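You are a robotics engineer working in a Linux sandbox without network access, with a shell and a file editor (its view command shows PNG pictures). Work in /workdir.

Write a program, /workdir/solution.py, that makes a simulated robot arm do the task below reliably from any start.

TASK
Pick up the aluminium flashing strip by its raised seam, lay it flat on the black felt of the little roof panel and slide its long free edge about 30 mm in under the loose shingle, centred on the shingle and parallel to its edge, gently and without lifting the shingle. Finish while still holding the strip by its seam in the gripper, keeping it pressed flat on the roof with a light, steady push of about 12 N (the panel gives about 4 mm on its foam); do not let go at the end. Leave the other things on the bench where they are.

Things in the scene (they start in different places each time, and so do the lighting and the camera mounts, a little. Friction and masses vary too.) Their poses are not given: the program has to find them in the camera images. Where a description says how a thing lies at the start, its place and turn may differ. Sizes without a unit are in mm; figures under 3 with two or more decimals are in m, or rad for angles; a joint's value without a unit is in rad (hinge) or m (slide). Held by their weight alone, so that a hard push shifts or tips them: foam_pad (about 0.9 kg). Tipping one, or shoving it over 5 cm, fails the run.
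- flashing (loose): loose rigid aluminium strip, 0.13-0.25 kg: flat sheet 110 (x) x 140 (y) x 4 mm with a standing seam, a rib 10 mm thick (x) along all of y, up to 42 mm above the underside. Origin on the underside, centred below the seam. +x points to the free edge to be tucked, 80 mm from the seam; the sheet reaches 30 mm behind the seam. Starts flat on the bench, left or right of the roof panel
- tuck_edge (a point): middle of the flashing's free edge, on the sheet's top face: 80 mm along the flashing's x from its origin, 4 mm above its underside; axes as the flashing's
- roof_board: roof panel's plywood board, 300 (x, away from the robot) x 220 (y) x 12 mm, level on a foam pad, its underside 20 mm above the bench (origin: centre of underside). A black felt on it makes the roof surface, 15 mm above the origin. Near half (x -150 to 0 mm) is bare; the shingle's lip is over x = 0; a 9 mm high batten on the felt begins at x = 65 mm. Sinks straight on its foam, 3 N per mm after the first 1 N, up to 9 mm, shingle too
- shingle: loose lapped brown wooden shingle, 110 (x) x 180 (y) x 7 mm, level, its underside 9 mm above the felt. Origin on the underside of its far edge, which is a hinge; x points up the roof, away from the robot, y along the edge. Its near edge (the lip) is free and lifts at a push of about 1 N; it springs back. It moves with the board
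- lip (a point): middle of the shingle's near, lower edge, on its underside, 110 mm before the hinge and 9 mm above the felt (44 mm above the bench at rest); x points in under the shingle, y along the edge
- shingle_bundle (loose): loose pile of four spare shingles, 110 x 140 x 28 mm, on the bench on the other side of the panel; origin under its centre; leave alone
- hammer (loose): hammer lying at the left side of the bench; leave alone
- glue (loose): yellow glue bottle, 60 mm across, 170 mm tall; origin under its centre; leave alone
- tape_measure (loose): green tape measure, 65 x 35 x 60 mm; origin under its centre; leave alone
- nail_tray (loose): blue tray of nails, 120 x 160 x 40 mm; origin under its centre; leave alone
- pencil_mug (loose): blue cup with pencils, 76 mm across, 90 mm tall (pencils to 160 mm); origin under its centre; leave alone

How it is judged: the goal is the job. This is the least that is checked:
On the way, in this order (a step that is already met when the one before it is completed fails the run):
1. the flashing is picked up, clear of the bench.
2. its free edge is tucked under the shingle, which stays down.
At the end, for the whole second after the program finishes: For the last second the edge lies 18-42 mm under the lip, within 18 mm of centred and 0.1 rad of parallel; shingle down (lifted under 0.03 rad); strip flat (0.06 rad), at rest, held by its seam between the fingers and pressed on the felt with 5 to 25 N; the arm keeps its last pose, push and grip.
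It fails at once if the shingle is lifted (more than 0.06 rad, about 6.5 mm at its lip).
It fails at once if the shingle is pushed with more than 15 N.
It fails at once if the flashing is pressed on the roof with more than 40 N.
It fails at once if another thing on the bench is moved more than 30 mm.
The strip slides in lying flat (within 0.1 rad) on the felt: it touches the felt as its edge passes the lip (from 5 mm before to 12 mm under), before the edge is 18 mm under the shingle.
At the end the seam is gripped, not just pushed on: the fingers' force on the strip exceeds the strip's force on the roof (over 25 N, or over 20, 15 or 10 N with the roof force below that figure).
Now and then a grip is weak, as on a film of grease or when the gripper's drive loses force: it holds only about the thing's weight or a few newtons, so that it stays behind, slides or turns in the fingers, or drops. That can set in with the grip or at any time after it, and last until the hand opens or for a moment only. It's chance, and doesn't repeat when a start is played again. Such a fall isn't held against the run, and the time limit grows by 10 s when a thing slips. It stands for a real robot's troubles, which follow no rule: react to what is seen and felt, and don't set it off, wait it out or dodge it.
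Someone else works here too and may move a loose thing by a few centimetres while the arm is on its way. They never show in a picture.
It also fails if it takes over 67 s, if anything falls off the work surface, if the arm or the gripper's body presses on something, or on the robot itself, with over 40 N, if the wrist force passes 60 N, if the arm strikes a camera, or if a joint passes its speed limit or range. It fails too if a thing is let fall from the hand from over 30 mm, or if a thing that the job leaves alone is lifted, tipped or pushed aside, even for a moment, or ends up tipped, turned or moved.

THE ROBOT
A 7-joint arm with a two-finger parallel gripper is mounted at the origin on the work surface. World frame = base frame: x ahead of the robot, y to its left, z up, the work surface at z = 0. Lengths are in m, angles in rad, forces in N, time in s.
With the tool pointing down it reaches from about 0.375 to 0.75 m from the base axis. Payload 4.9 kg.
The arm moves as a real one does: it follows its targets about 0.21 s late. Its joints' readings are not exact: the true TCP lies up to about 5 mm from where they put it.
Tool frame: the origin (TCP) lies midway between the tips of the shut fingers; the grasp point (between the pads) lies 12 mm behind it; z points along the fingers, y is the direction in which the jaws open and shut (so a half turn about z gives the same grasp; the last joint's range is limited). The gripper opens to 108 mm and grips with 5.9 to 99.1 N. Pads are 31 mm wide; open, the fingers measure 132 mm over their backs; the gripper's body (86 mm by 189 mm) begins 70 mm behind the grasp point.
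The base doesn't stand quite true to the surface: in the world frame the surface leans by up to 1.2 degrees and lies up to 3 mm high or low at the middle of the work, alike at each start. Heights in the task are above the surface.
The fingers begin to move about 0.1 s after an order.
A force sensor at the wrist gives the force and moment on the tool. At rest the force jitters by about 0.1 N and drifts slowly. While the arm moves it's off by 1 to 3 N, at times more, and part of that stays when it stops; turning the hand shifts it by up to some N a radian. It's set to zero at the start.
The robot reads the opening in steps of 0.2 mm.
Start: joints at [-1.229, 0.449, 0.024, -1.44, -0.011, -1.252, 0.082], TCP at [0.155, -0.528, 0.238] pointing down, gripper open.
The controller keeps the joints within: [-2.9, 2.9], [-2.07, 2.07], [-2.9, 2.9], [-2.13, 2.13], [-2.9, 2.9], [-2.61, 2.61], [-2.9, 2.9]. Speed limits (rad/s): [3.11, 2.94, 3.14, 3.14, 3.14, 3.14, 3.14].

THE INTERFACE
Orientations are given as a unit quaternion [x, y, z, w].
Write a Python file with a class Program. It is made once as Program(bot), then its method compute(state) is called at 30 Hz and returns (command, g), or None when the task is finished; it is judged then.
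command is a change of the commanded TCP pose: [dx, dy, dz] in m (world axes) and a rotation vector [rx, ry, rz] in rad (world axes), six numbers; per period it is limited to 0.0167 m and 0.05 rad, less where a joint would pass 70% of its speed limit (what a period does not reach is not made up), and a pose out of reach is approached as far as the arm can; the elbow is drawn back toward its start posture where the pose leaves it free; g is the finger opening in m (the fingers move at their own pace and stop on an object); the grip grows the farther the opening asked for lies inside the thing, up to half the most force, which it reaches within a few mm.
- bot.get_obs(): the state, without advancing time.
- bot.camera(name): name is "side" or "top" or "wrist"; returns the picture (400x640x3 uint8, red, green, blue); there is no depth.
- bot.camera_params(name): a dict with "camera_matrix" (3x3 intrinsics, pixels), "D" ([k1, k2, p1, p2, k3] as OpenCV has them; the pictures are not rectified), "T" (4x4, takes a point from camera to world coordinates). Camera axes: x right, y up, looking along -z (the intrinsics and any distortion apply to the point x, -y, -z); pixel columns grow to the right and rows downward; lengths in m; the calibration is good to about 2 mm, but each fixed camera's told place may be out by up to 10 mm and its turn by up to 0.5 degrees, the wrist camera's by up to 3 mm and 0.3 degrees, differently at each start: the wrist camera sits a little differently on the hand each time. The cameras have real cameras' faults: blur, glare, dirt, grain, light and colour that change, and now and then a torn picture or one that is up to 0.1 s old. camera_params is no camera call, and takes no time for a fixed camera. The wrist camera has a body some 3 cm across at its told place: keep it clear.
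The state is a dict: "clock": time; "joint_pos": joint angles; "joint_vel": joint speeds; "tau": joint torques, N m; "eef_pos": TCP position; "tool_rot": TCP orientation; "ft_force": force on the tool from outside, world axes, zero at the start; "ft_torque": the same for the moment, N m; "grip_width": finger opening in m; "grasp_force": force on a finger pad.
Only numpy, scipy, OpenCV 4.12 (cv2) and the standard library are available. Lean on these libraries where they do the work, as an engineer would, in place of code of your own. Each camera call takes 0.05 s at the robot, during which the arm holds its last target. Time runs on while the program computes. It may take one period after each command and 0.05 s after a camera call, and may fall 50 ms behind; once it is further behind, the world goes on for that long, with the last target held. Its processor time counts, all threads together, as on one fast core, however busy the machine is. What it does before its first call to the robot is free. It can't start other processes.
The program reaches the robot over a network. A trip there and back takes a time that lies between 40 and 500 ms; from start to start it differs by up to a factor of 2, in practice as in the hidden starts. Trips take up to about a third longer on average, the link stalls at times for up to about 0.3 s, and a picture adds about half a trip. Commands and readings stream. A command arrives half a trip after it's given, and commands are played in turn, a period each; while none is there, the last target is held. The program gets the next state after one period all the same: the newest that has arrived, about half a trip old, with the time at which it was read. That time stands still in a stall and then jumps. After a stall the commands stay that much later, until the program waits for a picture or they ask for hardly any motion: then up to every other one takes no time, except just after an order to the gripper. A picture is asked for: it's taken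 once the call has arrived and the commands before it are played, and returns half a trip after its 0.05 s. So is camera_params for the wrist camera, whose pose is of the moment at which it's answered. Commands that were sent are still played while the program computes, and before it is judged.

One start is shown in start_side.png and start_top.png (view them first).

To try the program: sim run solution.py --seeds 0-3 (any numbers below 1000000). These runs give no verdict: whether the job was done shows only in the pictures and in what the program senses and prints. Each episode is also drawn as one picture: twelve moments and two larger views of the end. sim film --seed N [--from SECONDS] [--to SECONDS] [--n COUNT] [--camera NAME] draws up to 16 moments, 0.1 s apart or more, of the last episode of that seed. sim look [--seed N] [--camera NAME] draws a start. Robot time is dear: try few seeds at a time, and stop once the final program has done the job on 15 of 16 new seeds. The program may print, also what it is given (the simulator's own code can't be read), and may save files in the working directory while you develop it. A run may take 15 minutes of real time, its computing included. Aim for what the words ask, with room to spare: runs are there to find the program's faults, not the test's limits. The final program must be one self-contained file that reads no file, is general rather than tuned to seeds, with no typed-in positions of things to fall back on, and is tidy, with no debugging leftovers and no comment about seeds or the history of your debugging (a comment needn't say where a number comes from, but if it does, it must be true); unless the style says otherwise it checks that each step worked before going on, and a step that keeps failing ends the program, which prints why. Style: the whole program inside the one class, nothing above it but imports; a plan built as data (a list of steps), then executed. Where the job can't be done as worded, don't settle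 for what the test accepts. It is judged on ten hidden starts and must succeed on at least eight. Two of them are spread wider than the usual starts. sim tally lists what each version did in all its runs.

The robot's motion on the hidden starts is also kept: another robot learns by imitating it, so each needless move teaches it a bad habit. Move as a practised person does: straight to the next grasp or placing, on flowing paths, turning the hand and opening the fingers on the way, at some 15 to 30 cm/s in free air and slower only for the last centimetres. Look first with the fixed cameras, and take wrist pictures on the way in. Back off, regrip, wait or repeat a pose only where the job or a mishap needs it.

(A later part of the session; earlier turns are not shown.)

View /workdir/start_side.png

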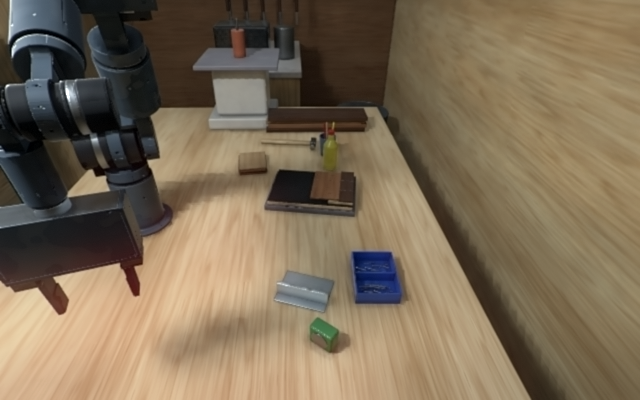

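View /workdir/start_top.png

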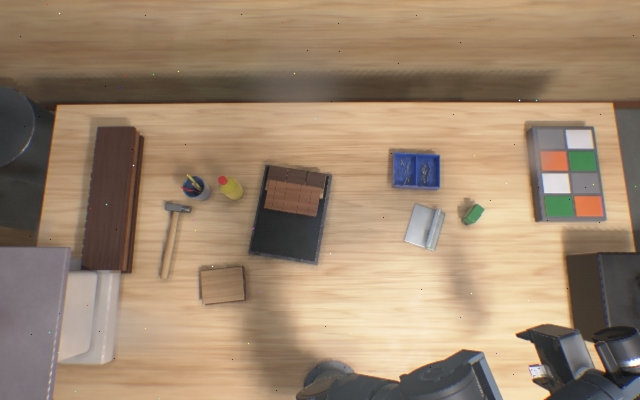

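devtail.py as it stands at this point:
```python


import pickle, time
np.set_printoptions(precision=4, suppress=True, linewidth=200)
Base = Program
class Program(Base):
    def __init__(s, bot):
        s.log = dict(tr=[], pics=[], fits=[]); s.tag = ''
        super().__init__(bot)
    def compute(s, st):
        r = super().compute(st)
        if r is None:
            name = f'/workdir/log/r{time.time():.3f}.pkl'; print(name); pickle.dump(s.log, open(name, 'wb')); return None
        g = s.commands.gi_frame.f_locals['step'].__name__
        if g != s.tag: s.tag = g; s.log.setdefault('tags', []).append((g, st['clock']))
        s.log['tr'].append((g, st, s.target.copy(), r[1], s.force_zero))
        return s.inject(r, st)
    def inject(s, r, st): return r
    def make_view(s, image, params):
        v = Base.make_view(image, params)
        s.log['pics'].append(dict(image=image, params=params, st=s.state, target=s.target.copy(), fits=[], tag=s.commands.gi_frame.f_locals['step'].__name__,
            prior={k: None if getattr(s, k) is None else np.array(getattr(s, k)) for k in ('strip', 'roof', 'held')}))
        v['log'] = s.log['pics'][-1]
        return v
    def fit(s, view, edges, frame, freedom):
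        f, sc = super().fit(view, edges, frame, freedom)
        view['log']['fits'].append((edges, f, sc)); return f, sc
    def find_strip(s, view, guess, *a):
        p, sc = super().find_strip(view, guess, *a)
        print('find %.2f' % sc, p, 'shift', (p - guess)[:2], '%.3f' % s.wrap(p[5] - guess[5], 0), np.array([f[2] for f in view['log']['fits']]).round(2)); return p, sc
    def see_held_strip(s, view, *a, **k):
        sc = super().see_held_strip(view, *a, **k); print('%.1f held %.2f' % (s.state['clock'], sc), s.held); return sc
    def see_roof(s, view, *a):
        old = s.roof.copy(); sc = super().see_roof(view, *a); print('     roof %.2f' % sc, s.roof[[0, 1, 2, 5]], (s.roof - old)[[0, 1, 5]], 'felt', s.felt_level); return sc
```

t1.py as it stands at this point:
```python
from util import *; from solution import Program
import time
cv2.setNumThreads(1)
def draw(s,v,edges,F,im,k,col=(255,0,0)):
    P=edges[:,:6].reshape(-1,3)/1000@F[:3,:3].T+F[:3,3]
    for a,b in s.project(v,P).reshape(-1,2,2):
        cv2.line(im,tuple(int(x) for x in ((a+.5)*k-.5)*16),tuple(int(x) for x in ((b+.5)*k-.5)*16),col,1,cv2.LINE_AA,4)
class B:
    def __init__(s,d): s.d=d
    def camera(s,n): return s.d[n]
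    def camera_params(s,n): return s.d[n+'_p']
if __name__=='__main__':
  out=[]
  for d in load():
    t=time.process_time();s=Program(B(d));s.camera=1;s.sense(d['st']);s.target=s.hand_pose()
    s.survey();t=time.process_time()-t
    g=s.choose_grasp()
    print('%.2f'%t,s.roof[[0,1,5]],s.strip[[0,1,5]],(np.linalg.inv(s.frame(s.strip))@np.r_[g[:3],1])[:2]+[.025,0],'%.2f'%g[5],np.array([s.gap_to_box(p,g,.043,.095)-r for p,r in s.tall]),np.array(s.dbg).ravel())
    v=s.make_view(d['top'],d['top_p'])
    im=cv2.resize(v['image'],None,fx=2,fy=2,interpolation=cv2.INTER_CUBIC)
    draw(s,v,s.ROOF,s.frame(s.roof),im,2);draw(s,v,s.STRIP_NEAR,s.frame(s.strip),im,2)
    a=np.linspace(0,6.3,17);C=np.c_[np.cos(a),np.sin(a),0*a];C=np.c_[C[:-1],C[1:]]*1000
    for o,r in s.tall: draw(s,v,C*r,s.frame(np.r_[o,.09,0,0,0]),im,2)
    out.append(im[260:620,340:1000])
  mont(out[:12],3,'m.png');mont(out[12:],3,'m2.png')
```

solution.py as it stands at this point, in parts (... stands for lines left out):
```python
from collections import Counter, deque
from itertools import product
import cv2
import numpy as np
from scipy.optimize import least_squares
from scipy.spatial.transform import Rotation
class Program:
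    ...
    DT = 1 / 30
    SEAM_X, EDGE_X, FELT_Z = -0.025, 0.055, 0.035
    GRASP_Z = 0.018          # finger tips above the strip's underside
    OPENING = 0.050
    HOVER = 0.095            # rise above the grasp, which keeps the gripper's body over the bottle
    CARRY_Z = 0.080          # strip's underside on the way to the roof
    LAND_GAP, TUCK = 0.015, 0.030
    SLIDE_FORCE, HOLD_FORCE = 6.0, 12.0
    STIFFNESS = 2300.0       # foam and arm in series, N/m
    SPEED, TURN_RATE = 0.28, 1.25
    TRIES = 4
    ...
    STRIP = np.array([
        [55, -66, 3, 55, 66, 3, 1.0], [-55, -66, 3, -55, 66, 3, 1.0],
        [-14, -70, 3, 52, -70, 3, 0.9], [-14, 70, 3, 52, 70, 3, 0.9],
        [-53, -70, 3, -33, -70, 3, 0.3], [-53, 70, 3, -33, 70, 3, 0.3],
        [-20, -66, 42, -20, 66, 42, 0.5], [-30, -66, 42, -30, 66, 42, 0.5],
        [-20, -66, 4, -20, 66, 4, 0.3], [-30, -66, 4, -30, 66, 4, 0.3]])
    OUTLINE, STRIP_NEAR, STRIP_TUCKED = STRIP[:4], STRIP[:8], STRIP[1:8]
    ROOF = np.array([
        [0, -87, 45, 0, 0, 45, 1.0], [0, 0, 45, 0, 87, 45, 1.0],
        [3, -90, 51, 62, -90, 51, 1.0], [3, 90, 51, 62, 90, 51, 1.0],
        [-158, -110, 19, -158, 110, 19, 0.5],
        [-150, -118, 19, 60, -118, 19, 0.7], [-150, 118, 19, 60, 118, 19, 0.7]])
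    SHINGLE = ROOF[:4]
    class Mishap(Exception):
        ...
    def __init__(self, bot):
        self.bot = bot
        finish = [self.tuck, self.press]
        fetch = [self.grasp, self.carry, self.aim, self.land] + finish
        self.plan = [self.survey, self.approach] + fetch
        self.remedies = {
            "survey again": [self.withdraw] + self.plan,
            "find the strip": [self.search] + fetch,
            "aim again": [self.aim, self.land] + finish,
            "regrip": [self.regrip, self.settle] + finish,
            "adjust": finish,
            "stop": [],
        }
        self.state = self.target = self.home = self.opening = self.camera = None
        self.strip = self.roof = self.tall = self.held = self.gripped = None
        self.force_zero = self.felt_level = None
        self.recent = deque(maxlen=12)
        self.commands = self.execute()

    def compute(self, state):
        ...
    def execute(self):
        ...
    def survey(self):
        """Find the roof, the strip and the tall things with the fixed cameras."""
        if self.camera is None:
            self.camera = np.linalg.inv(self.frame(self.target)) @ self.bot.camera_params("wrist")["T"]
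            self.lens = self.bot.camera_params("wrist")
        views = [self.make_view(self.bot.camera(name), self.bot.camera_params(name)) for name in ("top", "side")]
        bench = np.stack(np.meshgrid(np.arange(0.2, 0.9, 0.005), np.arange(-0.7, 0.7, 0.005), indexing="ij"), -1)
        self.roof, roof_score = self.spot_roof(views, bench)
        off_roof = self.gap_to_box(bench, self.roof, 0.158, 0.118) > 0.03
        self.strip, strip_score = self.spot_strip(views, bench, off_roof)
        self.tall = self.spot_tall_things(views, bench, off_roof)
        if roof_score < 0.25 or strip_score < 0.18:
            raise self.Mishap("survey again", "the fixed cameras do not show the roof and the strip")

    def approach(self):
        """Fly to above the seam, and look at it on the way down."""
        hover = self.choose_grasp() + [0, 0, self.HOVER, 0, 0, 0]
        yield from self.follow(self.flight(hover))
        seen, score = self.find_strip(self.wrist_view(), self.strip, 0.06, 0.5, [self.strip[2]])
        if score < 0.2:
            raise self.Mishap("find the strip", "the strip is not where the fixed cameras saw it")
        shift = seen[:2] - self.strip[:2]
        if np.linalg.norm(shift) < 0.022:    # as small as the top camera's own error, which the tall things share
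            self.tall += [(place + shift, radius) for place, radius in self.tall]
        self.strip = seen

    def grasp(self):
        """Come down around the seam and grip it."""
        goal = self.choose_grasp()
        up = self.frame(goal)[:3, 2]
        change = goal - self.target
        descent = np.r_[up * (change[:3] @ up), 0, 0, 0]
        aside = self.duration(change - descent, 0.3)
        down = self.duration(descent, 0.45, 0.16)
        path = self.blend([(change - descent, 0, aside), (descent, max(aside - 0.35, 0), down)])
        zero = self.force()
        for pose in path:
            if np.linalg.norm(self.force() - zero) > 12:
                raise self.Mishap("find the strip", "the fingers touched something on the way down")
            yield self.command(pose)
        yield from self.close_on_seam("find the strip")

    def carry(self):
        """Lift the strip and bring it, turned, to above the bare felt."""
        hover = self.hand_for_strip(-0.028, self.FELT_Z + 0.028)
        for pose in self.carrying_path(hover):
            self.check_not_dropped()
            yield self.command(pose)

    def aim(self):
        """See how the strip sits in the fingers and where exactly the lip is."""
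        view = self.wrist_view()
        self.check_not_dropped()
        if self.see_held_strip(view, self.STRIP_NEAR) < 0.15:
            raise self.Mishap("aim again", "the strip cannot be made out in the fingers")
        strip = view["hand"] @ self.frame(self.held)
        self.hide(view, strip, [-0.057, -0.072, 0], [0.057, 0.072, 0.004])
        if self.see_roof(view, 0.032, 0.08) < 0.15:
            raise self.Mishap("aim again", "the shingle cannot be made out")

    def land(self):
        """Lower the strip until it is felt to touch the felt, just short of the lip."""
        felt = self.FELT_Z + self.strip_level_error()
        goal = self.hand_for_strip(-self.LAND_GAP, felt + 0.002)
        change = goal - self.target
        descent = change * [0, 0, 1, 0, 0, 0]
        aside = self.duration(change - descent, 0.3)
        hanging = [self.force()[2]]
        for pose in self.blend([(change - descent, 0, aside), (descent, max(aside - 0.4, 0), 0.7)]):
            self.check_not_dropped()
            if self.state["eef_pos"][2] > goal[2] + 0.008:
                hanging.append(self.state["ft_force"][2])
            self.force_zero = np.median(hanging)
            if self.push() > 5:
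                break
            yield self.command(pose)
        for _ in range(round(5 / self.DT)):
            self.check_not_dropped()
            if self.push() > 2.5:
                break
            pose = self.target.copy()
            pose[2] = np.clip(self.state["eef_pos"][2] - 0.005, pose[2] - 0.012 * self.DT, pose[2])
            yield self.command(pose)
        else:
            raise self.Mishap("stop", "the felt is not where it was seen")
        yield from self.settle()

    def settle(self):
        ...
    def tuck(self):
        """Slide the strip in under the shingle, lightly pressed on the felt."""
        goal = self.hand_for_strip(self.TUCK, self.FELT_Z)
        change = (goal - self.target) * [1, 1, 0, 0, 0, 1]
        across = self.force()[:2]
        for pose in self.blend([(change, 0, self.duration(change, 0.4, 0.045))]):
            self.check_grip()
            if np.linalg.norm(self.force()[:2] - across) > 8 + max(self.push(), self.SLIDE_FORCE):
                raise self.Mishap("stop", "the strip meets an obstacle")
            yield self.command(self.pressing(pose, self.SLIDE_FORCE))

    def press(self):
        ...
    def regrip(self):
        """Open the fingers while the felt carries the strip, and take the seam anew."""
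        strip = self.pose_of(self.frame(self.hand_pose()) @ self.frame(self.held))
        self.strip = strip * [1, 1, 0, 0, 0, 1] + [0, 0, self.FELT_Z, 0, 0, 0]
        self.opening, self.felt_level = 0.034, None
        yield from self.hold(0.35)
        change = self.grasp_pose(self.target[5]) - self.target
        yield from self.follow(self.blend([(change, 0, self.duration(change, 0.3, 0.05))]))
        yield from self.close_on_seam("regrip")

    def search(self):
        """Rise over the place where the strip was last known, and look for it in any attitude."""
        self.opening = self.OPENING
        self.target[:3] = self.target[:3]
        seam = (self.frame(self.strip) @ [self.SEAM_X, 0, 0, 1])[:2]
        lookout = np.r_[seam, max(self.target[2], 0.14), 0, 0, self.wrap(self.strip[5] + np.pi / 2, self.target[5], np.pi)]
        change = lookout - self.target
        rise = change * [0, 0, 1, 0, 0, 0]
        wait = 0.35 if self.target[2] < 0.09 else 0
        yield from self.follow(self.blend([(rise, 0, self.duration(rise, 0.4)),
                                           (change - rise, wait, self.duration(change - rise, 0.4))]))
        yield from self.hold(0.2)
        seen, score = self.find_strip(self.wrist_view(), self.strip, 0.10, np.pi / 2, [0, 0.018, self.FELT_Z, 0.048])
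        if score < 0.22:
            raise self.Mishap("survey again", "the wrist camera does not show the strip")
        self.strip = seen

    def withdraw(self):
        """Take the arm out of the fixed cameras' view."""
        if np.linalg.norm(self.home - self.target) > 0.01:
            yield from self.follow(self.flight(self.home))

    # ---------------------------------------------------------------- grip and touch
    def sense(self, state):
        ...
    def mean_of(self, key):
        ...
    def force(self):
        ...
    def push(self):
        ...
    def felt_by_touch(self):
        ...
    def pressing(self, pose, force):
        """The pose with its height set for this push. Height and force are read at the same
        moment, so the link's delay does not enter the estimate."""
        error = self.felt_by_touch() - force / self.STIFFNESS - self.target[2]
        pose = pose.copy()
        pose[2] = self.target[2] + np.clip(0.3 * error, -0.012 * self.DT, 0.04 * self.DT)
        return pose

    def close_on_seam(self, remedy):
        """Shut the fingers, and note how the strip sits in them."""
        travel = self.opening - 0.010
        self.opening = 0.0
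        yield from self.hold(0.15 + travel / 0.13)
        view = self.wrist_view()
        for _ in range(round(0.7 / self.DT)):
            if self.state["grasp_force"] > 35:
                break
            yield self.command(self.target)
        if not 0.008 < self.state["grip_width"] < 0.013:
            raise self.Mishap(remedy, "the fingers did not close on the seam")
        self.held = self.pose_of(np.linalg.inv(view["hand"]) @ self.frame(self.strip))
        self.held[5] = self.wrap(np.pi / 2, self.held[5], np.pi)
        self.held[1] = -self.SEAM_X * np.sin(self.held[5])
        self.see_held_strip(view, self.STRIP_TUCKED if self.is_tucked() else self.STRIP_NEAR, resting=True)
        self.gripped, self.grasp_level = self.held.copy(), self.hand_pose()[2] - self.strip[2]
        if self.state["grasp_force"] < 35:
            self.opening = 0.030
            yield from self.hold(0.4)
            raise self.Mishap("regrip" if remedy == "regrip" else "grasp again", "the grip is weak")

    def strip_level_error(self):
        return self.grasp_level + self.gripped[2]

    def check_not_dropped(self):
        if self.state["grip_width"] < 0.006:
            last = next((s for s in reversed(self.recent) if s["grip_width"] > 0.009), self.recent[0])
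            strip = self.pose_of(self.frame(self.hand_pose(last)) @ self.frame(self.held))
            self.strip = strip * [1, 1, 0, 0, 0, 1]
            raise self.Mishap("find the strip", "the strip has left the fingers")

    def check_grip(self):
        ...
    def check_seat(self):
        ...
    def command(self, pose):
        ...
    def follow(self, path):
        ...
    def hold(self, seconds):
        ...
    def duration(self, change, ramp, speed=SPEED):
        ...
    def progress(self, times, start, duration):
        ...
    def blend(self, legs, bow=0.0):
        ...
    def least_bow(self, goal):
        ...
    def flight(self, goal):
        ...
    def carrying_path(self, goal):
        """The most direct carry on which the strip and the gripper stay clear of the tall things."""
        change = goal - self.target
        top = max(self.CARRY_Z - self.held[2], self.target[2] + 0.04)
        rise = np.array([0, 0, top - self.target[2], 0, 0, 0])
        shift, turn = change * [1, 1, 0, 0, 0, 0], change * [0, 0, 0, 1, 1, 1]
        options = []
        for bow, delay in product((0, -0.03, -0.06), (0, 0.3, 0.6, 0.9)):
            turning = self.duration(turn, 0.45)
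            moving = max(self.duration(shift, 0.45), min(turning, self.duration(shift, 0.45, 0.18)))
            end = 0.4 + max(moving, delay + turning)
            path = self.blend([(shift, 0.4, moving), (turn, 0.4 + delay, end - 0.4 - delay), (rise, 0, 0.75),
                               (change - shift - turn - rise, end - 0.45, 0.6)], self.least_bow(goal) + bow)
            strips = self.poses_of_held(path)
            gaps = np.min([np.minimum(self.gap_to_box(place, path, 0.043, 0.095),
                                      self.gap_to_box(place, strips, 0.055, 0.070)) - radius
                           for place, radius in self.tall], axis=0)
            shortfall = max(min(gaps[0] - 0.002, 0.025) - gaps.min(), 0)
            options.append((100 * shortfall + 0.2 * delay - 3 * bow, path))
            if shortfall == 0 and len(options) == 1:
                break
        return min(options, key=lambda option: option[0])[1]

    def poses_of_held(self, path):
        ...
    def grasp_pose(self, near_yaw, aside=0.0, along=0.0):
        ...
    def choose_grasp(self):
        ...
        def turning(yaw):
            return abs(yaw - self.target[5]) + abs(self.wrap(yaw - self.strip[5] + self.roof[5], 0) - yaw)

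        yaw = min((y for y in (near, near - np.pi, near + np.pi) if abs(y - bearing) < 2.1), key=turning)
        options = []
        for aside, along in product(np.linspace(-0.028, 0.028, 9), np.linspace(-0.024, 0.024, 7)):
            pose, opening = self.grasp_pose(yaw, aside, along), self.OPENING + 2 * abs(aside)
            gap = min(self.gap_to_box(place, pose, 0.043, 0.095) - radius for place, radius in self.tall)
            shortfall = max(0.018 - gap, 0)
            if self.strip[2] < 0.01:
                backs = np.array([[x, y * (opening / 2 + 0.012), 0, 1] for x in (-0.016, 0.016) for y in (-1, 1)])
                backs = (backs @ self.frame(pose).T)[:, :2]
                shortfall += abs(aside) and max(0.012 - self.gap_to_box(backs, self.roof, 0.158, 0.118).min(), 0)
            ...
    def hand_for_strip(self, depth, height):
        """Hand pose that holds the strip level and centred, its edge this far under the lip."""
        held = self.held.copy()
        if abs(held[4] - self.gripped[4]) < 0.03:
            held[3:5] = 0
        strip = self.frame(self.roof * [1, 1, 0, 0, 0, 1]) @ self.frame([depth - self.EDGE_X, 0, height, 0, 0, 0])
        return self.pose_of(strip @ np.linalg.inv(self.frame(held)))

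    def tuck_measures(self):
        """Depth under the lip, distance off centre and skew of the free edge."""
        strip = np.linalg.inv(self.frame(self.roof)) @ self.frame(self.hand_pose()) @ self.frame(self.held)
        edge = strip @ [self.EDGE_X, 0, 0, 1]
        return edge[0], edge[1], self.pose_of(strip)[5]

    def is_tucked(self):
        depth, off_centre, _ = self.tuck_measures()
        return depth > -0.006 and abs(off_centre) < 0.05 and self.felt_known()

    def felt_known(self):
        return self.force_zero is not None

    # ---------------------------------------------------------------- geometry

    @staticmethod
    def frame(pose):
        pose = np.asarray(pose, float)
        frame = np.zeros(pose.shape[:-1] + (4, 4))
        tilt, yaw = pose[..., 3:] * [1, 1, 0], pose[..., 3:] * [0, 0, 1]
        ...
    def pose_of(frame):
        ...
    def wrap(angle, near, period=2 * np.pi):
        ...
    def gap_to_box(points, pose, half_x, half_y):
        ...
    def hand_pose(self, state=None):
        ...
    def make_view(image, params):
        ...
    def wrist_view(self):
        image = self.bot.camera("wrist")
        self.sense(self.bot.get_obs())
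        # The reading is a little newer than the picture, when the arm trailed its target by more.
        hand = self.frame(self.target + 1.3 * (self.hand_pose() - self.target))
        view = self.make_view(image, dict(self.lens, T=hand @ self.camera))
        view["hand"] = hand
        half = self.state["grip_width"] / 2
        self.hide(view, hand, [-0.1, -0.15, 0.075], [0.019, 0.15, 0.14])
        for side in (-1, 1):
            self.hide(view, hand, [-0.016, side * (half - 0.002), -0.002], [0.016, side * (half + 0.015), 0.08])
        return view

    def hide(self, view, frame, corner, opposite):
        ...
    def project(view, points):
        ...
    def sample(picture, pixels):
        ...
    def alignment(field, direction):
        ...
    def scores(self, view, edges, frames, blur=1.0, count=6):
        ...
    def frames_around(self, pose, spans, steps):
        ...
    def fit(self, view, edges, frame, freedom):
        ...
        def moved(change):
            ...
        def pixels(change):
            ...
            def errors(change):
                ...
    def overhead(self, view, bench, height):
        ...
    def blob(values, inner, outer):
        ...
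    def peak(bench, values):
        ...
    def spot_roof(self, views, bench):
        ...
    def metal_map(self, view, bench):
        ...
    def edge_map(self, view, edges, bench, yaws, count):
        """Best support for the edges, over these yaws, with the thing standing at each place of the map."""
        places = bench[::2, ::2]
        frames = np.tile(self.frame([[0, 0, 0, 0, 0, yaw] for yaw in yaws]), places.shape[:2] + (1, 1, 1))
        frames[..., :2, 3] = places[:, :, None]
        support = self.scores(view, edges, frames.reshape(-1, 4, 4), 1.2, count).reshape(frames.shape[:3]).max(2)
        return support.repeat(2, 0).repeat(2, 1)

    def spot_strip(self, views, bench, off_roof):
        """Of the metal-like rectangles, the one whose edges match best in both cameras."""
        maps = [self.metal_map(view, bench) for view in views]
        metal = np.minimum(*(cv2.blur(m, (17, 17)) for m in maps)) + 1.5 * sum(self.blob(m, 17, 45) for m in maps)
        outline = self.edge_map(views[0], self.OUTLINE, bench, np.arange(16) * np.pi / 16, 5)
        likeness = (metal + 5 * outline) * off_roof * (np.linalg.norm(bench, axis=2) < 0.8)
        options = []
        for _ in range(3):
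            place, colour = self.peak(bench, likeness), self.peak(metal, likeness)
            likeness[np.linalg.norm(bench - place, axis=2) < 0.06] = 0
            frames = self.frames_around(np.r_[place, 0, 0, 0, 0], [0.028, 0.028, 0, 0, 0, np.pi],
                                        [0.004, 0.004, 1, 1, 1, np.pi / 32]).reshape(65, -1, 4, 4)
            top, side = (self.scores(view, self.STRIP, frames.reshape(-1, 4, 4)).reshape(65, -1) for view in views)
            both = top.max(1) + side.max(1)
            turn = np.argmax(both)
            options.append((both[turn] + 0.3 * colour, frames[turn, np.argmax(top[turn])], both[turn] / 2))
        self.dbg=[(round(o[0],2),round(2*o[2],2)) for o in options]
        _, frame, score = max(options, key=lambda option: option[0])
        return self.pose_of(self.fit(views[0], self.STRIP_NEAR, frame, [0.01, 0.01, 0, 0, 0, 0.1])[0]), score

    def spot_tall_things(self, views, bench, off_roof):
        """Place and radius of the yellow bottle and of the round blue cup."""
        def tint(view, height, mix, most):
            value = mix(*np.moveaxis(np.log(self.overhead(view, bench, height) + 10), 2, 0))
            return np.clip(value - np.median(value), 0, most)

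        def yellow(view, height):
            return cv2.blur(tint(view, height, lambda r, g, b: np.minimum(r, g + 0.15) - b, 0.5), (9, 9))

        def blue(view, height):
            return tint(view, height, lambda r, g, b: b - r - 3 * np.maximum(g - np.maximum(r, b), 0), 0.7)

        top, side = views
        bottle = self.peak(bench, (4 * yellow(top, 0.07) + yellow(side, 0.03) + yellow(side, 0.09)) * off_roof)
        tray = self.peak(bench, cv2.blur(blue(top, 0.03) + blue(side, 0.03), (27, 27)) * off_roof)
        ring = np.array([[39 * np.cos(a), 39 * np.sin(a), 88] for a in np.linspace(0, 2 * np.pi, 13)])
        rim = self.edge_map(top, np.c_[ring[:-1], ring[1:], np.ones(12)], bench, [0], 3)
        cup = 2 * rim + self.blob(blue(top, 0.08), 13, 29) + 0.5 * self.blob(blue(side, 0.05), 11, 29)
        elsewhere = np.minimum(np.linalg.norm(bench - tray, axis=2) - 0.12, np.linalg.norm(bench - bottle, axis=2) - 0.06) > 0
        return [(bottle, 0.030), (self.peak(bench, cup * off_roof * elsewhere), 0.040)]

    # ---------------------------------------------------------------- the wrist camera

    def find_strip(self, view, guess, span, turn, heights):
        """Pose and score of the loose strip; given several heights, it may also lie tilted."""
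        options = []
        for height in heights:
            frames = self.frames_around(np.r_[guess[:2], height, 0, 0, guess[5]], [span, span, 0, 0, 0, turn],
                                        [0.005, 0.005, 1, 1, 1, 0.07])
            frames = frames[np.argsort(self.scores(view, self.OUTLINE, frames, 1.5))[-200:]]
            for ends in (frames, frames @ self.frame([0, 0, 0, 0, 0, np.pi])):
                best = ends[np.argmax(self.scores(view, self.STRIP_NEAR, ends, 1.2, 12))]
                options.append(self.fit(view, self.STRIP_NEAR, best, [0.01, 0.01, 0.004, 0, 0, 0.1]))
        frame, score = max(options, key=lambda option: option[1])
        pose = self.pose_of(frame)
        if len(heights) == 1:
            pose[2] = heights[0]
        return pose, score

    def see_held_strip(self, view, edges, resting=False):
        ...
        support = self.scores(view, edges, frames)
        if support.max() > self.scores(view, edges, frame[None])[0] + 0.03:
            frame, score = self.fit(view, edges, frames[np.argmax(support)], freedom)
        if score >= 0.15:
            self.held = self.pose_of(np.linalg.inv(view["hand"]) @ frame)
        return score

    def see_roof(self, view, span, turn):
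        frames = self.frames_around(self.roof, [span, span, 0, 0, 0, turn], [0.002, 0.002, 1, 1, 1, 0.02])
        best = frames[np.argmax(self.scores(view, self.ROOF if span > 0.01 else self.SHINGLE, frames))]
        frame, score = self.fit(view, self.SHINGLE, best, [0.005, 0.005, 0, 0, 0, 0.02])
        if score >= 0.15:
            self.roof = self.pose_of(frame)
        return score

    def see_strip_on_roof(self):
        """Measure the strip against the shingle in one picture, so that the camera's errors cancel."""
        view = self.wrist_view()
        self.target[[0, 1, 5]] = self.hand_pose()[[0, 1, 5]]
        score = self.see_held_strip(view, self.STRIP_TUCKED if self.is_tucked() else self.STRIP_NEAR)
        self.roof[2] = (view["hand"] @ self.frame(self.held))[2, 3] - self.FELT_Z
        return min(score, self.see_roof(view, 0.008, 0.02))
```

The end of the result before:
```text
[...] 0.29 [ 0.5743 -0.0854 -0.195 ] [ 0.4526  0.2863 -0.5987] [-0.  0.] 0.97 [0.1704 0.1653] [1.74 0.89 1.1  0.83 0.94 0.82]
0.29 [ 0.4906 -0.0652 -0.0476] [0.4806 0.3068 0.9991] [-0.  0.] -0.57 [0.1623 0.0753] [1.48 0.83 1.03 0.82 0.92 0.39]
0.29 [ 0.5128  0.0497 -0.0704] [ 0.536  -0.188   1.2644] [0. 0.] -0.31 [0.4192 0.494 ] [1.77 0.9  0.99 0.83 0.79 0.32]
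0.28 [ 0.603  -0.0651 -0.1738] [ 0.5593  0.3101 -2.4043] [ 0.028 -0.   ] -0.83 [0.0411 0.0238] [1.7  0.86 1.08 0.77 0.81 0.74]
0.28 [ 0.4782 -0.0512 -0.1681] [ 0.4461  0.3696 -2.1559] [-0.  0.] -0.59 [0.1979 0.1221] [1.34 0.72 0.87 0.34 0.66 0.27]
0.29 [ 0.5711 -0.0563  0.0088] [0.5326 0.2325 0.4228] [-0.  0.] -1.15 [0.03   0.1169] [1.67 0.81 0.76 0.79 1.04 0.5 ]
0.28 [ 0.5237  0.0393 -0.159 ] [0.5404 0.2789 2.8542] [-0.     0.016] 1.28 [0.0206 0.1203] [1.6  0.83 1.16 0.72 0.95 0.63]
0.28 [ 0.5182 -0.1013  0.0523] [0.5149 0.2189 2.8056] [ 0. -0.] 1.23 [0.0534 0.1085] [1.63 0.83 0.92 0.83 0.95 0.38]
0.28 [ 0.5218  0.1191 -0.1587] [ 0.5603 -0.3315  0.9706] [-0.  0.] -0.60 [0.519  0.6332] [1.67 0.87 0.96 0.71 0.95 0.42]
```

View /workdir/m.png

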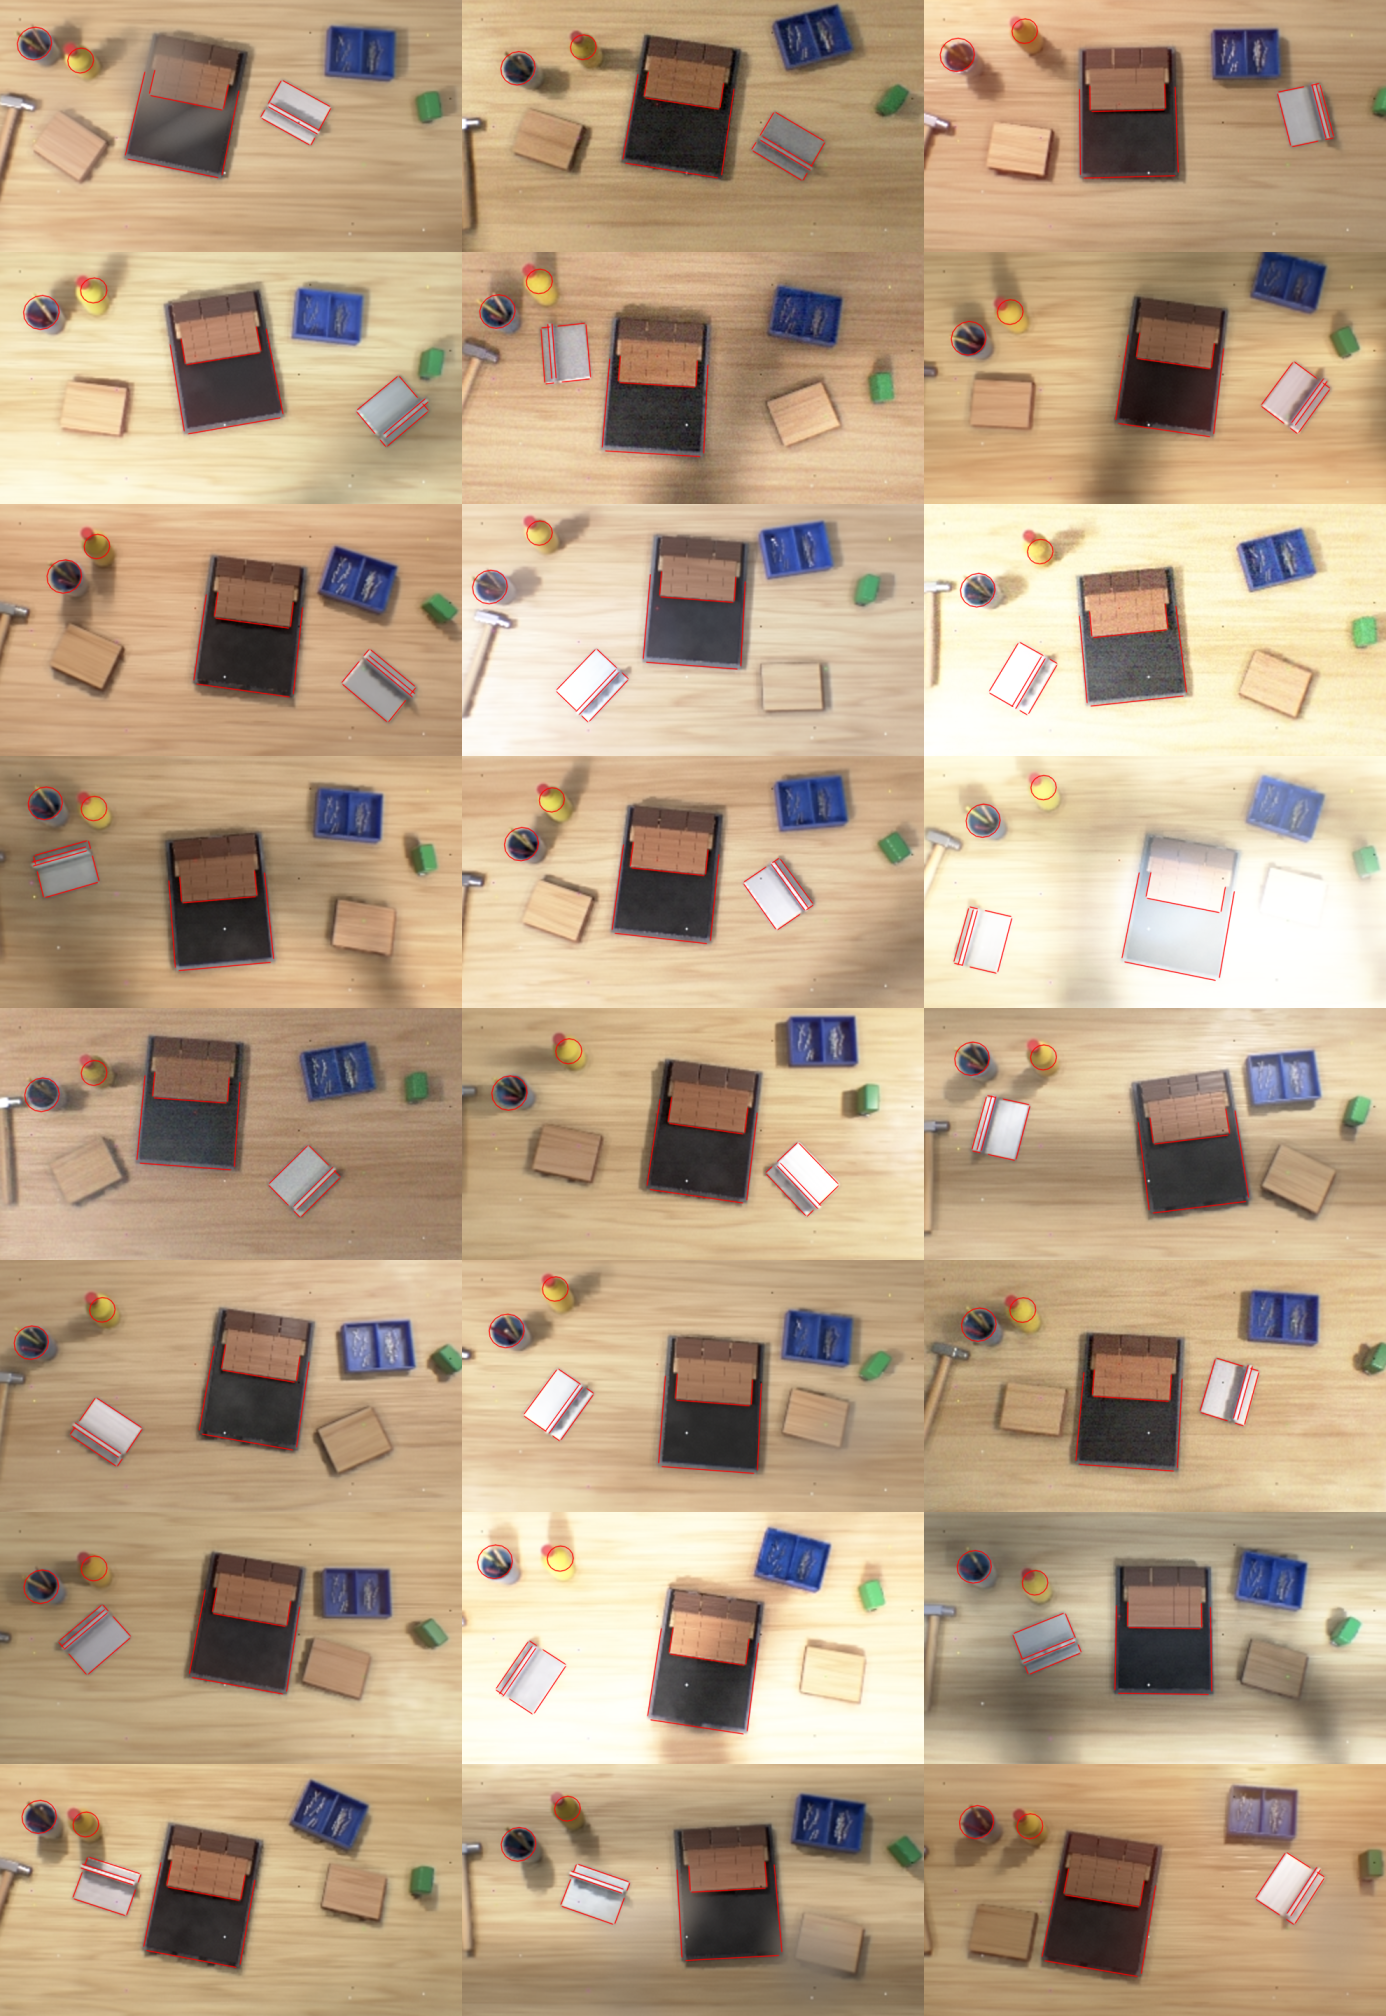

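```bash
cd /workdir; python3 - <<'E'
s=open('solution.py').read()
def rep(a,b,n=1):
    global s
    assert s.count(a)>=1,a
    s=s.replace(a,b)
def between(a,b,new):
    global s
    i=s.index(a);j=s.index(b,i);s=s[:i]+new+s[j:]
rep('''            "aim again"''' + ''': [self.aim''','''            "grasp again": fetch,
            "aim again": [self.aim''')
rep('''self.opening = self.camera = None''','''self.opening = self.wrist = None''')
rep('''        self.recent = deque(maxlen=12)''','''        self.vain_places = []
        self.recent = deque(maxlen=12)''')
between('        if self.camera is None:','    def approach','''        if self.wrist is None:
            self.wrist = self.bot.camera_params("wrist")
            self.wrist["mount"] = np.linalg.inv(self.frame(self.target)) @ self.wrist["T"]
        views = [self.make_view(self.bot.camera(name), self.bot.camera_params(name)) for name in ("top", "side")]
        bench = np.stack(np.meshgrid(np.arange(0.2, 0.9, 0.005), np.arange(-0.7, 0.7, 0.005), indexing="ij"), -1)
        self.roof, roof_score = self.spot_roof(views, bench)
        off_roof = self.gap_to_box(bench, self.roof, *self.PAD) > 0.03
        self.tall, tray = self.spot_other_things(views, bench, off_roof)
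        vacant = np.all([np.linalg.norm(bench - place, axis=2) > 0.07 for place in (tray, *dict(self.tall).values())], 0)
        self.strip, strip_score = self.spot_strip(views, bench, vacant & (off_roof | (self.held is not None)))
        if roof_score < 0.25 or strip_score < 0.15:
            raise self.Mishap("survey again", "the fixed cameras do not show the roof and the strip")

''')
rep('''vacant = np.all([np.linalg.norm(bench - place, axis=2) > 0.07 for place in (tray, *dict(self.tall).values())], 0)''',
'''taken = [tray] + [place for place, _ in self.tall]
        vacant = np.all([np.linalg.norm(bench - place, axis=2) > 0.07 for place in taken], axis=0)''')
rep("    GRASP_Z =","    PAD, BODY, SHEET = (0.158, 0.118), (0.043, 0.095), (0.055, 0.070)    # half sizes\n    GRASP_Z =")
rep("0.158, 0.118).min","*self.PAD).min");rep("0.043, 0.095),\n","*self.BODY),\n");rep("pose, 0.043, 0.095)","pose, *self.BODY)");rep("strips, 0.055, 0.070)","strips, *self.SHEET)")
rep("self.strip, 0.06, 0.5, [self.strip[2]])","0.06, 0.5)")
rep("self.strip, 0.10, np.pi / 2, [0, 0.018, self.FELT_Z, 0.048])","0.10, np.pi / 2)")
rep("max(aside - 0.35, 0), down","max(aside - 0.5, 0), down")
rep('self.close_on_seam("find the strip")','self.close_on_seam("find the strip", "grasp again")')
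rep('self.close_on_seam("regrip")','self.close_on_seam("regrip", "regrip")')
rep('''        hover = self.hand_for_strip(-0.028, self.FELT_Z + 0.028)
        for pose in self.carrying_path(hover):''','''        yield from self.draw_from_under_shingle()
        for pose in self.carrying_path(self.hand_for_strip(-0.028, 0.028)):''')
rep('''        felt = self.FELT_Z + self.strip_level_error()
        goal = self.hand_for_strip(-self.LAND_GAP, felt + 0.002)''','''        goal = self.hand_for_strip(-self.LAND_GAP, 0.001)''')
rep("self.hand_for_strip(self.TUCK, self.FELT_Z)","self.hand_for_strip(self.TUCK, 0)")
rep('''self.frame(self.roof * [1, 1, 0, 0, 0, 1]) @ self.frame([depth - self.EDGE_X, 0, height, 0, 0, 0])''','''self.frame(self.roof) @ self.frame([depth - self.EDGE_X, 0, self.FELT_Z + height, 0, 0, 0])''')
rep("its edge this far under the lip.","its edge this far under the lip and above the felt.")
rep("        self.target[:3] = self.target[:3]\n","")
rep('''        if score < 0.22:
''','''        if score < 0.22:
            self.vain_places.append(self.strip[:2])
''')
rep('''    def withdraw(self):''','''    def draw_from_under_shingle(self):
        """A dropped strip may have skidded under the lip, and must not be lifted there."""
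        corners = np.array([[x * self.SHEET[0], y * self.SHEET[1], 0, 1] for x in (-1, 1) for y in (-1, 1)])
        x, y, z, _ = np.linalg.inv(self.frame(self.roof)) @ self.frame(self.strip) @ corners.T
        under = (x > -0.003) & (abs(y) < 0.095) & (abs(z - self.FELT_Z) < 0.006)
        if under.any():
            back = np.r_[-(x[under].max() + 0.01) * self.frame(self.roof)[:3, 0], 0, 0, 0]
            yield from self.follow(self.blend([(back, 0, self.duration(back, 0.3, 0.05))]))

    def withdraw(self):''')
between('    def close_on_seam','    def check_not_dropped','''    def close_on_seam(self, if_missed, if_weak):
        """Shut the fingers, and note how the strip sits in them."""
        travel, self.opening = self.opening - 0.010, 0.0
        yield from self.hold(0.15 + travel / 0.13)
        view = self.wrist_view()
        for _ in range(round(0.4 / self.DT)):
            if self.state["grasp_force"] > 35:
                break
            yield self.command(self.target)
        if self.state["grip_width"] < 0.008 or (self.state["grip_width"] > 0.013 and self.state["grasp_force"] > 35):
            raise self.Mishap(if_missed, "the fingers did not close on the seam")
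        along, _, below = (np.linalg.inv(view["hand"]) @ self.frame(self.strip))[:3, 3]
        facing = self.wrap(np.pi / 2, self.wrap(self.strip[5] - self.target[5], 0), np.pi)
        self.held = np.array([along, -self.SEAM_X * np.sin(facing), below, 0, 0, facing])
        self.see_held_strip(view)
        self.gripped = self.held.copy()
        seen = self.pose_of(view["hand"] @ self.frame(self.held))
        if not self.strip[3:5].any():    # how high this camera sees a strip that lies level at a known height
            self.roof[2] = np.clip(seen[2] - self.strip[2], -0.010, 0.010)
        self.strip[[0, 1, 5]] = seen[[0, 1, 5]]
        if self.state["grasp_force"] < 35:
            raise self.Mishap(if_weak, "the grip is weak")

''')
between('    def is_tucked','    # ---------------------------------------------------------------- geometry','')
rep("dict(self.lens, T=hand @ self.camera)",'dict(self.wrist, T=hand @ self.wrist["mount"])')
rep("self.see_held_strip(view, self.STRIP_NEAR) < 0.15","self.see_held_strip(view) < 0.15")
rep("self.see_held_strip(view, self.STRIP_TUCKED if self.is_tucked() else self.STRIP_NEAR)","self.see_held_strip(view)")
rep("def spot_strip(self, views, bench, off_roof)","def spot_strip(self, views, bench, vacant)")
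rep("(metal + 5 * outline) * off_roof","(metal + 5 * outline) * vacant")
rep('''        outline = self.edge_map(views[0]''','''        for place in self.vain_places:
            metal[np.linalg.norm(bench - place, axis=2) < 0.06] *= 0.4
        outline = self.edge_map(views[0]''')
rep("options.append((both[turn] + 0.3 * colour,","options.append((max(both[turn] - 0.3, 0.02) * colour,")
rep("spot_tall_things(self","spot_other_things(self");rep('"""Place and radius of the yellow bottle and of the round blue cup."""','"""Place and radius of the tall things, the yellow bottle and the round blue cup; and the tray\'s place."""')
rep("elsewhere), 0.040)]","elsewhere), 0.040)], tray")
between('    def find_strip','    def see_roof','''    def find_strip(self, view, span, turn):
        """Pose and score of the loose strip near its last known pose. Once it has been
        held, it may also lie on the roof or lean on it."""
        fallen = self.held is not None and self.gap_to_box(self.strip, self.roof, *self.PAD) < 0.15
        options = []
        for height in (0, 0.02, self.FELT_Z, 0.05) if fallen else (0,):
            frames = self.frames_around(np.r_[self.strip[:2], height, 0, 0, self.strip[5]],
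                                        [span, span, 0, 0, 0, turn], [0.005, 0.005, 1, 1, 1, 0.07])
            frames = frames[np.argsort(self.scores(view, self.OUTLINE, frames, 1.5))[-200:]]
            for ends in (frames, frames @ self.frame([0, 0, 0, 0, 0, np.pi])):
                best = ends[np.argmax(self.scores(view, self.STRIP_NEAR, ends, 1.2, 12))]
                if fallen:
                    tilted = self.frames_around(self.pose_of(best), [0.008, 0.008, 0, 0.48, 0.48, 0.1],
                                                [0.004, 0.004, 1, 0.12, 0.12, 0.05])
                    best = tilted[np.argmax(self.scores(view, self.STRIP_NEAR, tilted))]
                options.append(self.fit(view, self.STRIP_NEAR, best, [0.01, 0.01, 0.01, 0.2 * fallen, 0.2 * fallen, 0.1]))
        frame, score = max(options, key=lambda option: option[1])
        pose = self.pose_of(frame)
        level = self.FELT_Z if self.gap_to_box(pose, self.roof, *self.PAD) == 0 else 0
        if not fallen or (np.linalg.norm(pose[3:5]) < 0.1 and abs(pose[2] - level) < 0.011):
            pose[2:5] = level, 0, 0
        return pose, score

    def see_held_strip(self, view):
        """Update the strip's pose in the hand. The pads leave it free to slide along and down, and to roll."""
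        depth, off_centre, _ = self.tuck_measures()
        tucked = -0.006 < depth < 0.06 and abs(off_centre) < 0.03
        edges = self.STRIP_TUCKED if tucked else self.STRIP_NEAR
        freedom = [0.003, 0.01, 0.005, 0.03, 0, 0.01]
        expected = view["hand"] @ self.frame(self.held)
        frame, score = self.fit(view, edges, expected, freedom)
        frames = self.frames_around(self.pose_of(expected), [0.003, 0.024, 0.021, 0.36, 0, 0],
                                    [0.003, 0.003, 0.007, 0.09, 1, 1])
        support = self.scores(view, edges, np.concatenate([frame[None], frames]))
        if support.max() > support[0] + 0.03:
            frame, score = self.fit(view, edges, frames[np.argmax(support[1:])], freedom)
        if score >= 0.15:
            self.held = self.pose_of(np.linalg.inv(view["hand"]) @ frame)
        return score

''')
open('solution.py','w').write(s)
s=open('devtail.py').read()
rep("def find_strip(s, view, guess, *a):\n        p, sc = super().find_strip(view, guess, *a)","def find_strip(s, view, *a):\n        guess = s.strip.copy(); p, sc = super().find_strip(view, *a)")
open('devtail.py','w').write(s)
E
sed -i 's/s.camera=1/s.wrist=1/' t1.py; OMP_NUM_THREADS=1 python3 t1.py | cut -d']' -f2,5; sed -i '/self.dbg/d' solution.py; sed -i 's/,np.array(s.dbg).ravel()//' t1.py; cat solution.py devtail.py > dev.py; sim run dev.py --seeds 2-5
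```

```text
 [ 0.582  -0.1847 -0.51  ] [1.61 0.9  0.12 0.38 0.24 0.59
 [ 0.4933 -0.2233 -0.5534] [1.24 0.88 0.25 0.47 0.24 0.55
 [ 0.5571 -0.4076  1.7934] [1.84 0.93 0.12 0.37 0.07 0.34
 [ 0.4723 -0.4188  0.6838] [1.82 0.92 0.6  0.59 0.06 0.35
 [ 0.6144  0.2761 -1.434 ] [1.5  0.85 0.36 0.64 0.11 0.38
 [ 0.4996 -0.3728  0.8778] [1.6  0.87 0.37 0.49 0.11 0.39
 [ 0.4278 -0.3614  2.4534] [1.53 0.85 0.5  0.55 0.27 0.75
 [0.4045 0.2119 0.8152] [0.22 0.56 0.12 0.39 0.01 0.58
 [0.4435 0.308  1.0799] [0.39 0.63 0.12 0.37 0.03 0.34
 [ 0.5678  0.3836 -2.8306] [1.65 0.88 0.35 0.47 0.09 0.35
 [ 0.5085 -0.1987  2.1332] [1.47 0.85 0.22 0.43 0.04 0.33
 [ 0.3726  0.415  -1.7971] [0.51 0.66 0.14 0.46 0.02 0.29
 [ 0.4225 -0.1816  0.7497] [1.09 0.94 0.26 0.81 0.15 0.39
 [ 0.4261 -0.2674 -0.8173] [ 1.25  0.97 -0.02  0.63  0.47  0.64
 [ 0.5717  0.3773 -1.7772] [1.46 0.91 0.67 0.69 0.54 0.65
 [ 0.4526  0.2863 -0.5987] [ 1.68  0.89 -0.02  0.68  0.34  0.48
 [0.4806 0.3068 0.9991] [1.15 0.83 0.35 0.49 0.23 0.75
 [ 0.536  -0.188   1.2644] [1.74 0.9  0.23 0.56 0.21 0.55
 [ 0.5593  0.3101 -2.4043] [1.57 0.86 0.63 0.77 0.4  0.51
 [ 0.4461  0.3696 -2.1559] [0.86 0.72 0.06 0.34 0.03 0.27
 [0.5326 0.2325 0.4228] [1.45 0.81 0.36 0.5  0.03 0.25
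 [0.5404 0.2789 2.8542] [1.35 0.83 0.7  0.67 0.51 0.69
 [0.5149 0.2189 2.8056] [1.42 0.83 0.15 0.38 0.2  0.41
 [ 0.5603 -0.3315  0.9706] [1.52 0.87 0.22 0.42 0.05 0.34
seed 2: ran (17.1 s, 0.4 s of it while the program computed)
  peaks (forces smoothed over 0.04 s; joint_speed as a share of its limit): {'wrist_N': 12.25, 'joint_speed': 0.34}; upsets: ['flashing was moved 19 mm at 2.8 s']
  printed:
    find 0.52 [ 0.5103 -0.2353  0.      0.      0.     -0.5405] shift [ 0.0171 -0.0118] -0.011 [0.52 0.43]
    5.3 held 0.37 [-0.0005  0.0252 -0.0163  0.      0.0005  1.5699]
    7.5 held 0.44 [-0.      0.0246 -0.0163 -0.     -0.0039  1.5687]
         roof 0.51 [ 0.5889  0.0317  0.0026 -0.1543] [-0.0006  0.0002  0.0047] felt None
    9.6 held 0.41 [-0.0003  0.0247 -0.0152 -0.     -0.0088  1.5707]
         roof 0.46 [ 0.5925  0.0311 -0.0019 -0.156 ] [ 0.0036 -0.0006 -0.0017] felt None
    12.2 s, 'press': the fingers slide down the seam; regrip.
    13.7 held 0.36 [-0.      0.023  -0.0369 -0.     -0.0895  1.5771]
    14.2 held 0.36 [-0.      0.0231 -0.0353  0.     -0.09    1.5788]
         roof 0.49 [ 0.5943  0.0297 -0.017  -0.1518] [ 0.0018 -0.0014  0.0042] felt None
    15.7 held 0.34 [-0.0001  0.0234 -0.0354 -0.     -0.0895  1.5799]
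         roof 0.49 [ 0.593   0.03   -0.0205 -0.1528] [-0.0013  0.0003 -0.001 ] felt 0.054716948702298776
    Done: the edge is 29.8 mm under the lip, 0.9 mm off centre, 0.003 rad off parallel, pressed with 11.5 N.
    /workdir/log/r1799223731.172.pkl
seed 3: ran (15.3 s, 0.39 s of it while the program computed)
  peaks (forces smoothed over 0.04 s; joint_speed as a share of its limit): {'wrist_N': 11.82, 'joint_speed': 0.46}; upsets: ['flashing was moved 25 mm at 2.6 s']
  printed:
    find 0.55 [ 0.5485 -0.3825  0.      0.      0.      1.7939] shift [-0.0084  0.0239] 0.002 [0.55 0.47]
    5.6 held 0.42 [-0.0003  0.0247 -0.0147 -0.     -0.0104  1.5689]
    8.7 held 0.47 [-0.0002  0.0249 -0.0124  0.      0.0016  1.5702]
         roof 0.53 [0.5619 0.04   0.0044 0.0355] [ 0.0065  0.006  -0.0055] felt None
    11.0 held 0.48 [-0.0001  0.0248 -0.0111  0.      0.0037  1.5717]
         roof 0.49 [0.5644 0.0401 0.0015 0.0463] [0.0026 0.     0.0109] felt None
    13.9 held 0.34 [-0.0001  0.0248 -0.0118  0.      0.0049  1.5737]
         roof 0.47 [ 0.5633  0.04   -0.0006  0.0405] [-0.0011 -0.0001 -0.0058] felt 0.050953888684803154
    Done: the edge is 31.1 mm under the lip, 0.2 mm off centre, 0.008 rad off parallel, pressed with 11.9 N.
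    /workdir/log/r1799223727.205.pkl
seed 4: ran (16.9 s, 0.49 s of it while the program computed)
  peaks (forces smoothed over 0.04 s; joint_speed as a share of its limit): {'wrist_N': 10.73, 'joint_speed': 0.39}
  printed:
    find 0.62 [ 0.5133 -0.3867  0.      0.      0.      0.8842] shift [ 0.0137 -0.0139] 0.006 [0.62 0.49]
    5.0 held 0.40 [-0.0011  0.0248 -0.0177 -0.     -0.008   1.5742]
    5.7 s, 'carry': the strip has left the fingers; find the strip.
    find 0.63 [ 0.5123 -0.3862  0.      0.      0.      0.8872] shift [ 0.0003 -0.0003] -0.000 [0.63 0.49]
    8.7 held 0.41 [-0.0004  0.0248 -0.0182 -0.     -0.0057  1.5731]
    11.2 held 0.44 [ 0.0001  0.0243 -0.0152  0.     -0.0073  1.5736]
         roof 0.52 [ 0.5949 -0.0792  0.0007 -0.1695] [ 0.0108 -0.0046  0.0026] felt None
    12.9 held 0.46 [ 0.0001  0.0247 -0.0152  0.     -0.0069  1.5744]
         roof 0.48 [ 0.5959 -0.0799 -0.0007 -0.1584] [ 0.001  -0.0007  0.011 ] felt None
    15.5 held 0.35 [-0.0003  0.0243 -0.0202 -0.     -0.0005  1.5749]
         roof 0.41 [ 0.5992 -0.0808 -0.0069 -0.1643] [ 0.0033 -0.0009 -0.0059] felt 0.053070712945994025
    Done: the edge is 26.0 mm under the lip, 0.8 mm off centre, 0.006 rad off parallel, pressed with 11.8 N.
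    /workdir/log/r1799223732.105.pkl
seed 5: ran (30.97 s, 0.83 s of it while the program computed)
  peaks (forces smoothed over 0.04 s; joint_speed as a share of its limit): {'wrist_N': 12.21, 'joint_speed': 0.23}
  printed:
    find 0.62 [0.4115 0.2132 0.     0.     0.     0.8261] shift [0.007  0.0013] 0.012 [0.62 0.47]
    6.6 held 0.41 [-0.0008  0.0247 -0.023   0.      0.0088  1.5715]
    7.3 s, 'carry': the strip has left the fingers; find the strip.
    find 0.63 [0.4111 0.2122 0.     0.     0.     0.8208] shift [ 0.0014 -0.0005] -0.006 [0.63 0.47 0.5  0.36 0.41 0.35 0.42 0.26]
    10.8 held 0.41 [-0.0007  0.0247 -0.0229  0.      0.0088  1.5713]
    12.9 held 0.45 [-0.0003  0.0243 -0.0221  0.      0.0005  1.5674]
         roof 0.54 [ 0.6161 -0.047  -0.0043 -0.0852] [ 0.0106 -0.005  -0.0016] felt None
    14.4 held 0.46 [-0.0002  0.024  -0.0187 -0.     -0.0052  1.5677]
         roof 0.49 [ 0.612  -0.0463  0.0009 -0.0716] [-0.0041  0.0008  0.0136] felt None
    14.4 s, 'land': the grip has gone weak; regrip.
    15.8 held 0.46 [-0.0001  0.0243 -0.0175 -0.     -0.0043  1.5684]
    16.4 held 0.46 [-0.0001  0.0242 -0.0172 -0.     -0.0064  1.5681]
         roof 0.47 [ 0.6119 -0.0461  0.0006 -0.0724] [-0.0001  0.0001 -0.0009] felt None
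    19.1 held 0.37 [-0.0007  0.0235 -0.0265  0.      0.0015  1.5709]
         roof 0.44 [ 0.6158 -0.0468 -0.0112 -0.0717] [ 0.0039 -0.0007  0.0007] felt 0.05481770009483117
    19.1 s, 'press': the strip has shifted in the fingers; regrip.
    20.5 held 0.36 [ 0.0003  0.0236 -0.0242  0.      0.0061  1.5706]
    21.1 held 0.37 [ 0.0001  0.0232 -0.0269  0.      0.0091  1.5731]
         roof 0.43 [ 0.6161 -0.0468 -0.0088 -0.0735] [ 0.0003  0.     -0.0017] felt None
    22.7 held 0.35 [ 0.      0.0232 -0.0297  0.      0.0081  1.5748]
         roof 0.45 [ 0.6161 -0.0469 -0.0143 -0.0753] [ 0.     -0.0002 -0.0019] felt 0.05488257647869547
    22.7 s, 'press': the strip has shifted in the fingers; regrip.
    24.1 held 0.34 [ 0.0001  0.0236 -0.0248  0.      0.0071  1.5701]
    24.6 held 0.36 [ 0.      0.0232 -0.0268  0.      0.0093  1.5728]
         roof 0.44 [ 0.6161 -0.0468 -0.0085 -0.0745] [-0.      0.0002  0.0009] felt None
    26.1 held 0.35 [-0.0002  0.0231 -0.0301  0.      0.0086  1.5757]
         roof 0.44 [ 0.6162 -0.0468 -0.015  -0.0766] [ 0.0001 -0.     -0.0021] felt 0.05452903290364798
    26.1 s, 'press': the strip has shifted in the fingers; regrip.
    27.4 held 0.35 [ 0.      0.0235 -0.0249  0.      0.0064  1.5701]
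    28.0 held 0.36 [ 0.      0.0232 -0.0268  0.      0.0087  1.5718]
         roof 0.45 [ 0.6162 -0.0467 -0.0084 -0.0752] [-0.      0.0001  0.0014] felt None
    29.6 held 0.35 [-0.0002  0.0231 -0.0301  0.      0.0082  1.5751]
         roof 0.44 [ 0.6161 -0.0468 -0.015  -0.076 ] [-0.0001 -0.0001 -0.0008] felt 0.054721916037600474
    Giving up at 'press': the strip has shifted in the fingers.
    /workdir/log/r1799223740.862.pkl
seed 2 drawn, picture: /workdir/pics/film_31_2.png
seed 3 drawn, picture: /workdir/pics/film_31_3.png
seed 4 drawn, picture: /workdir/pics/film_31_4.png
seed 5 drawn, picture: /workdir/pics/film_31_5.png
4 run
```

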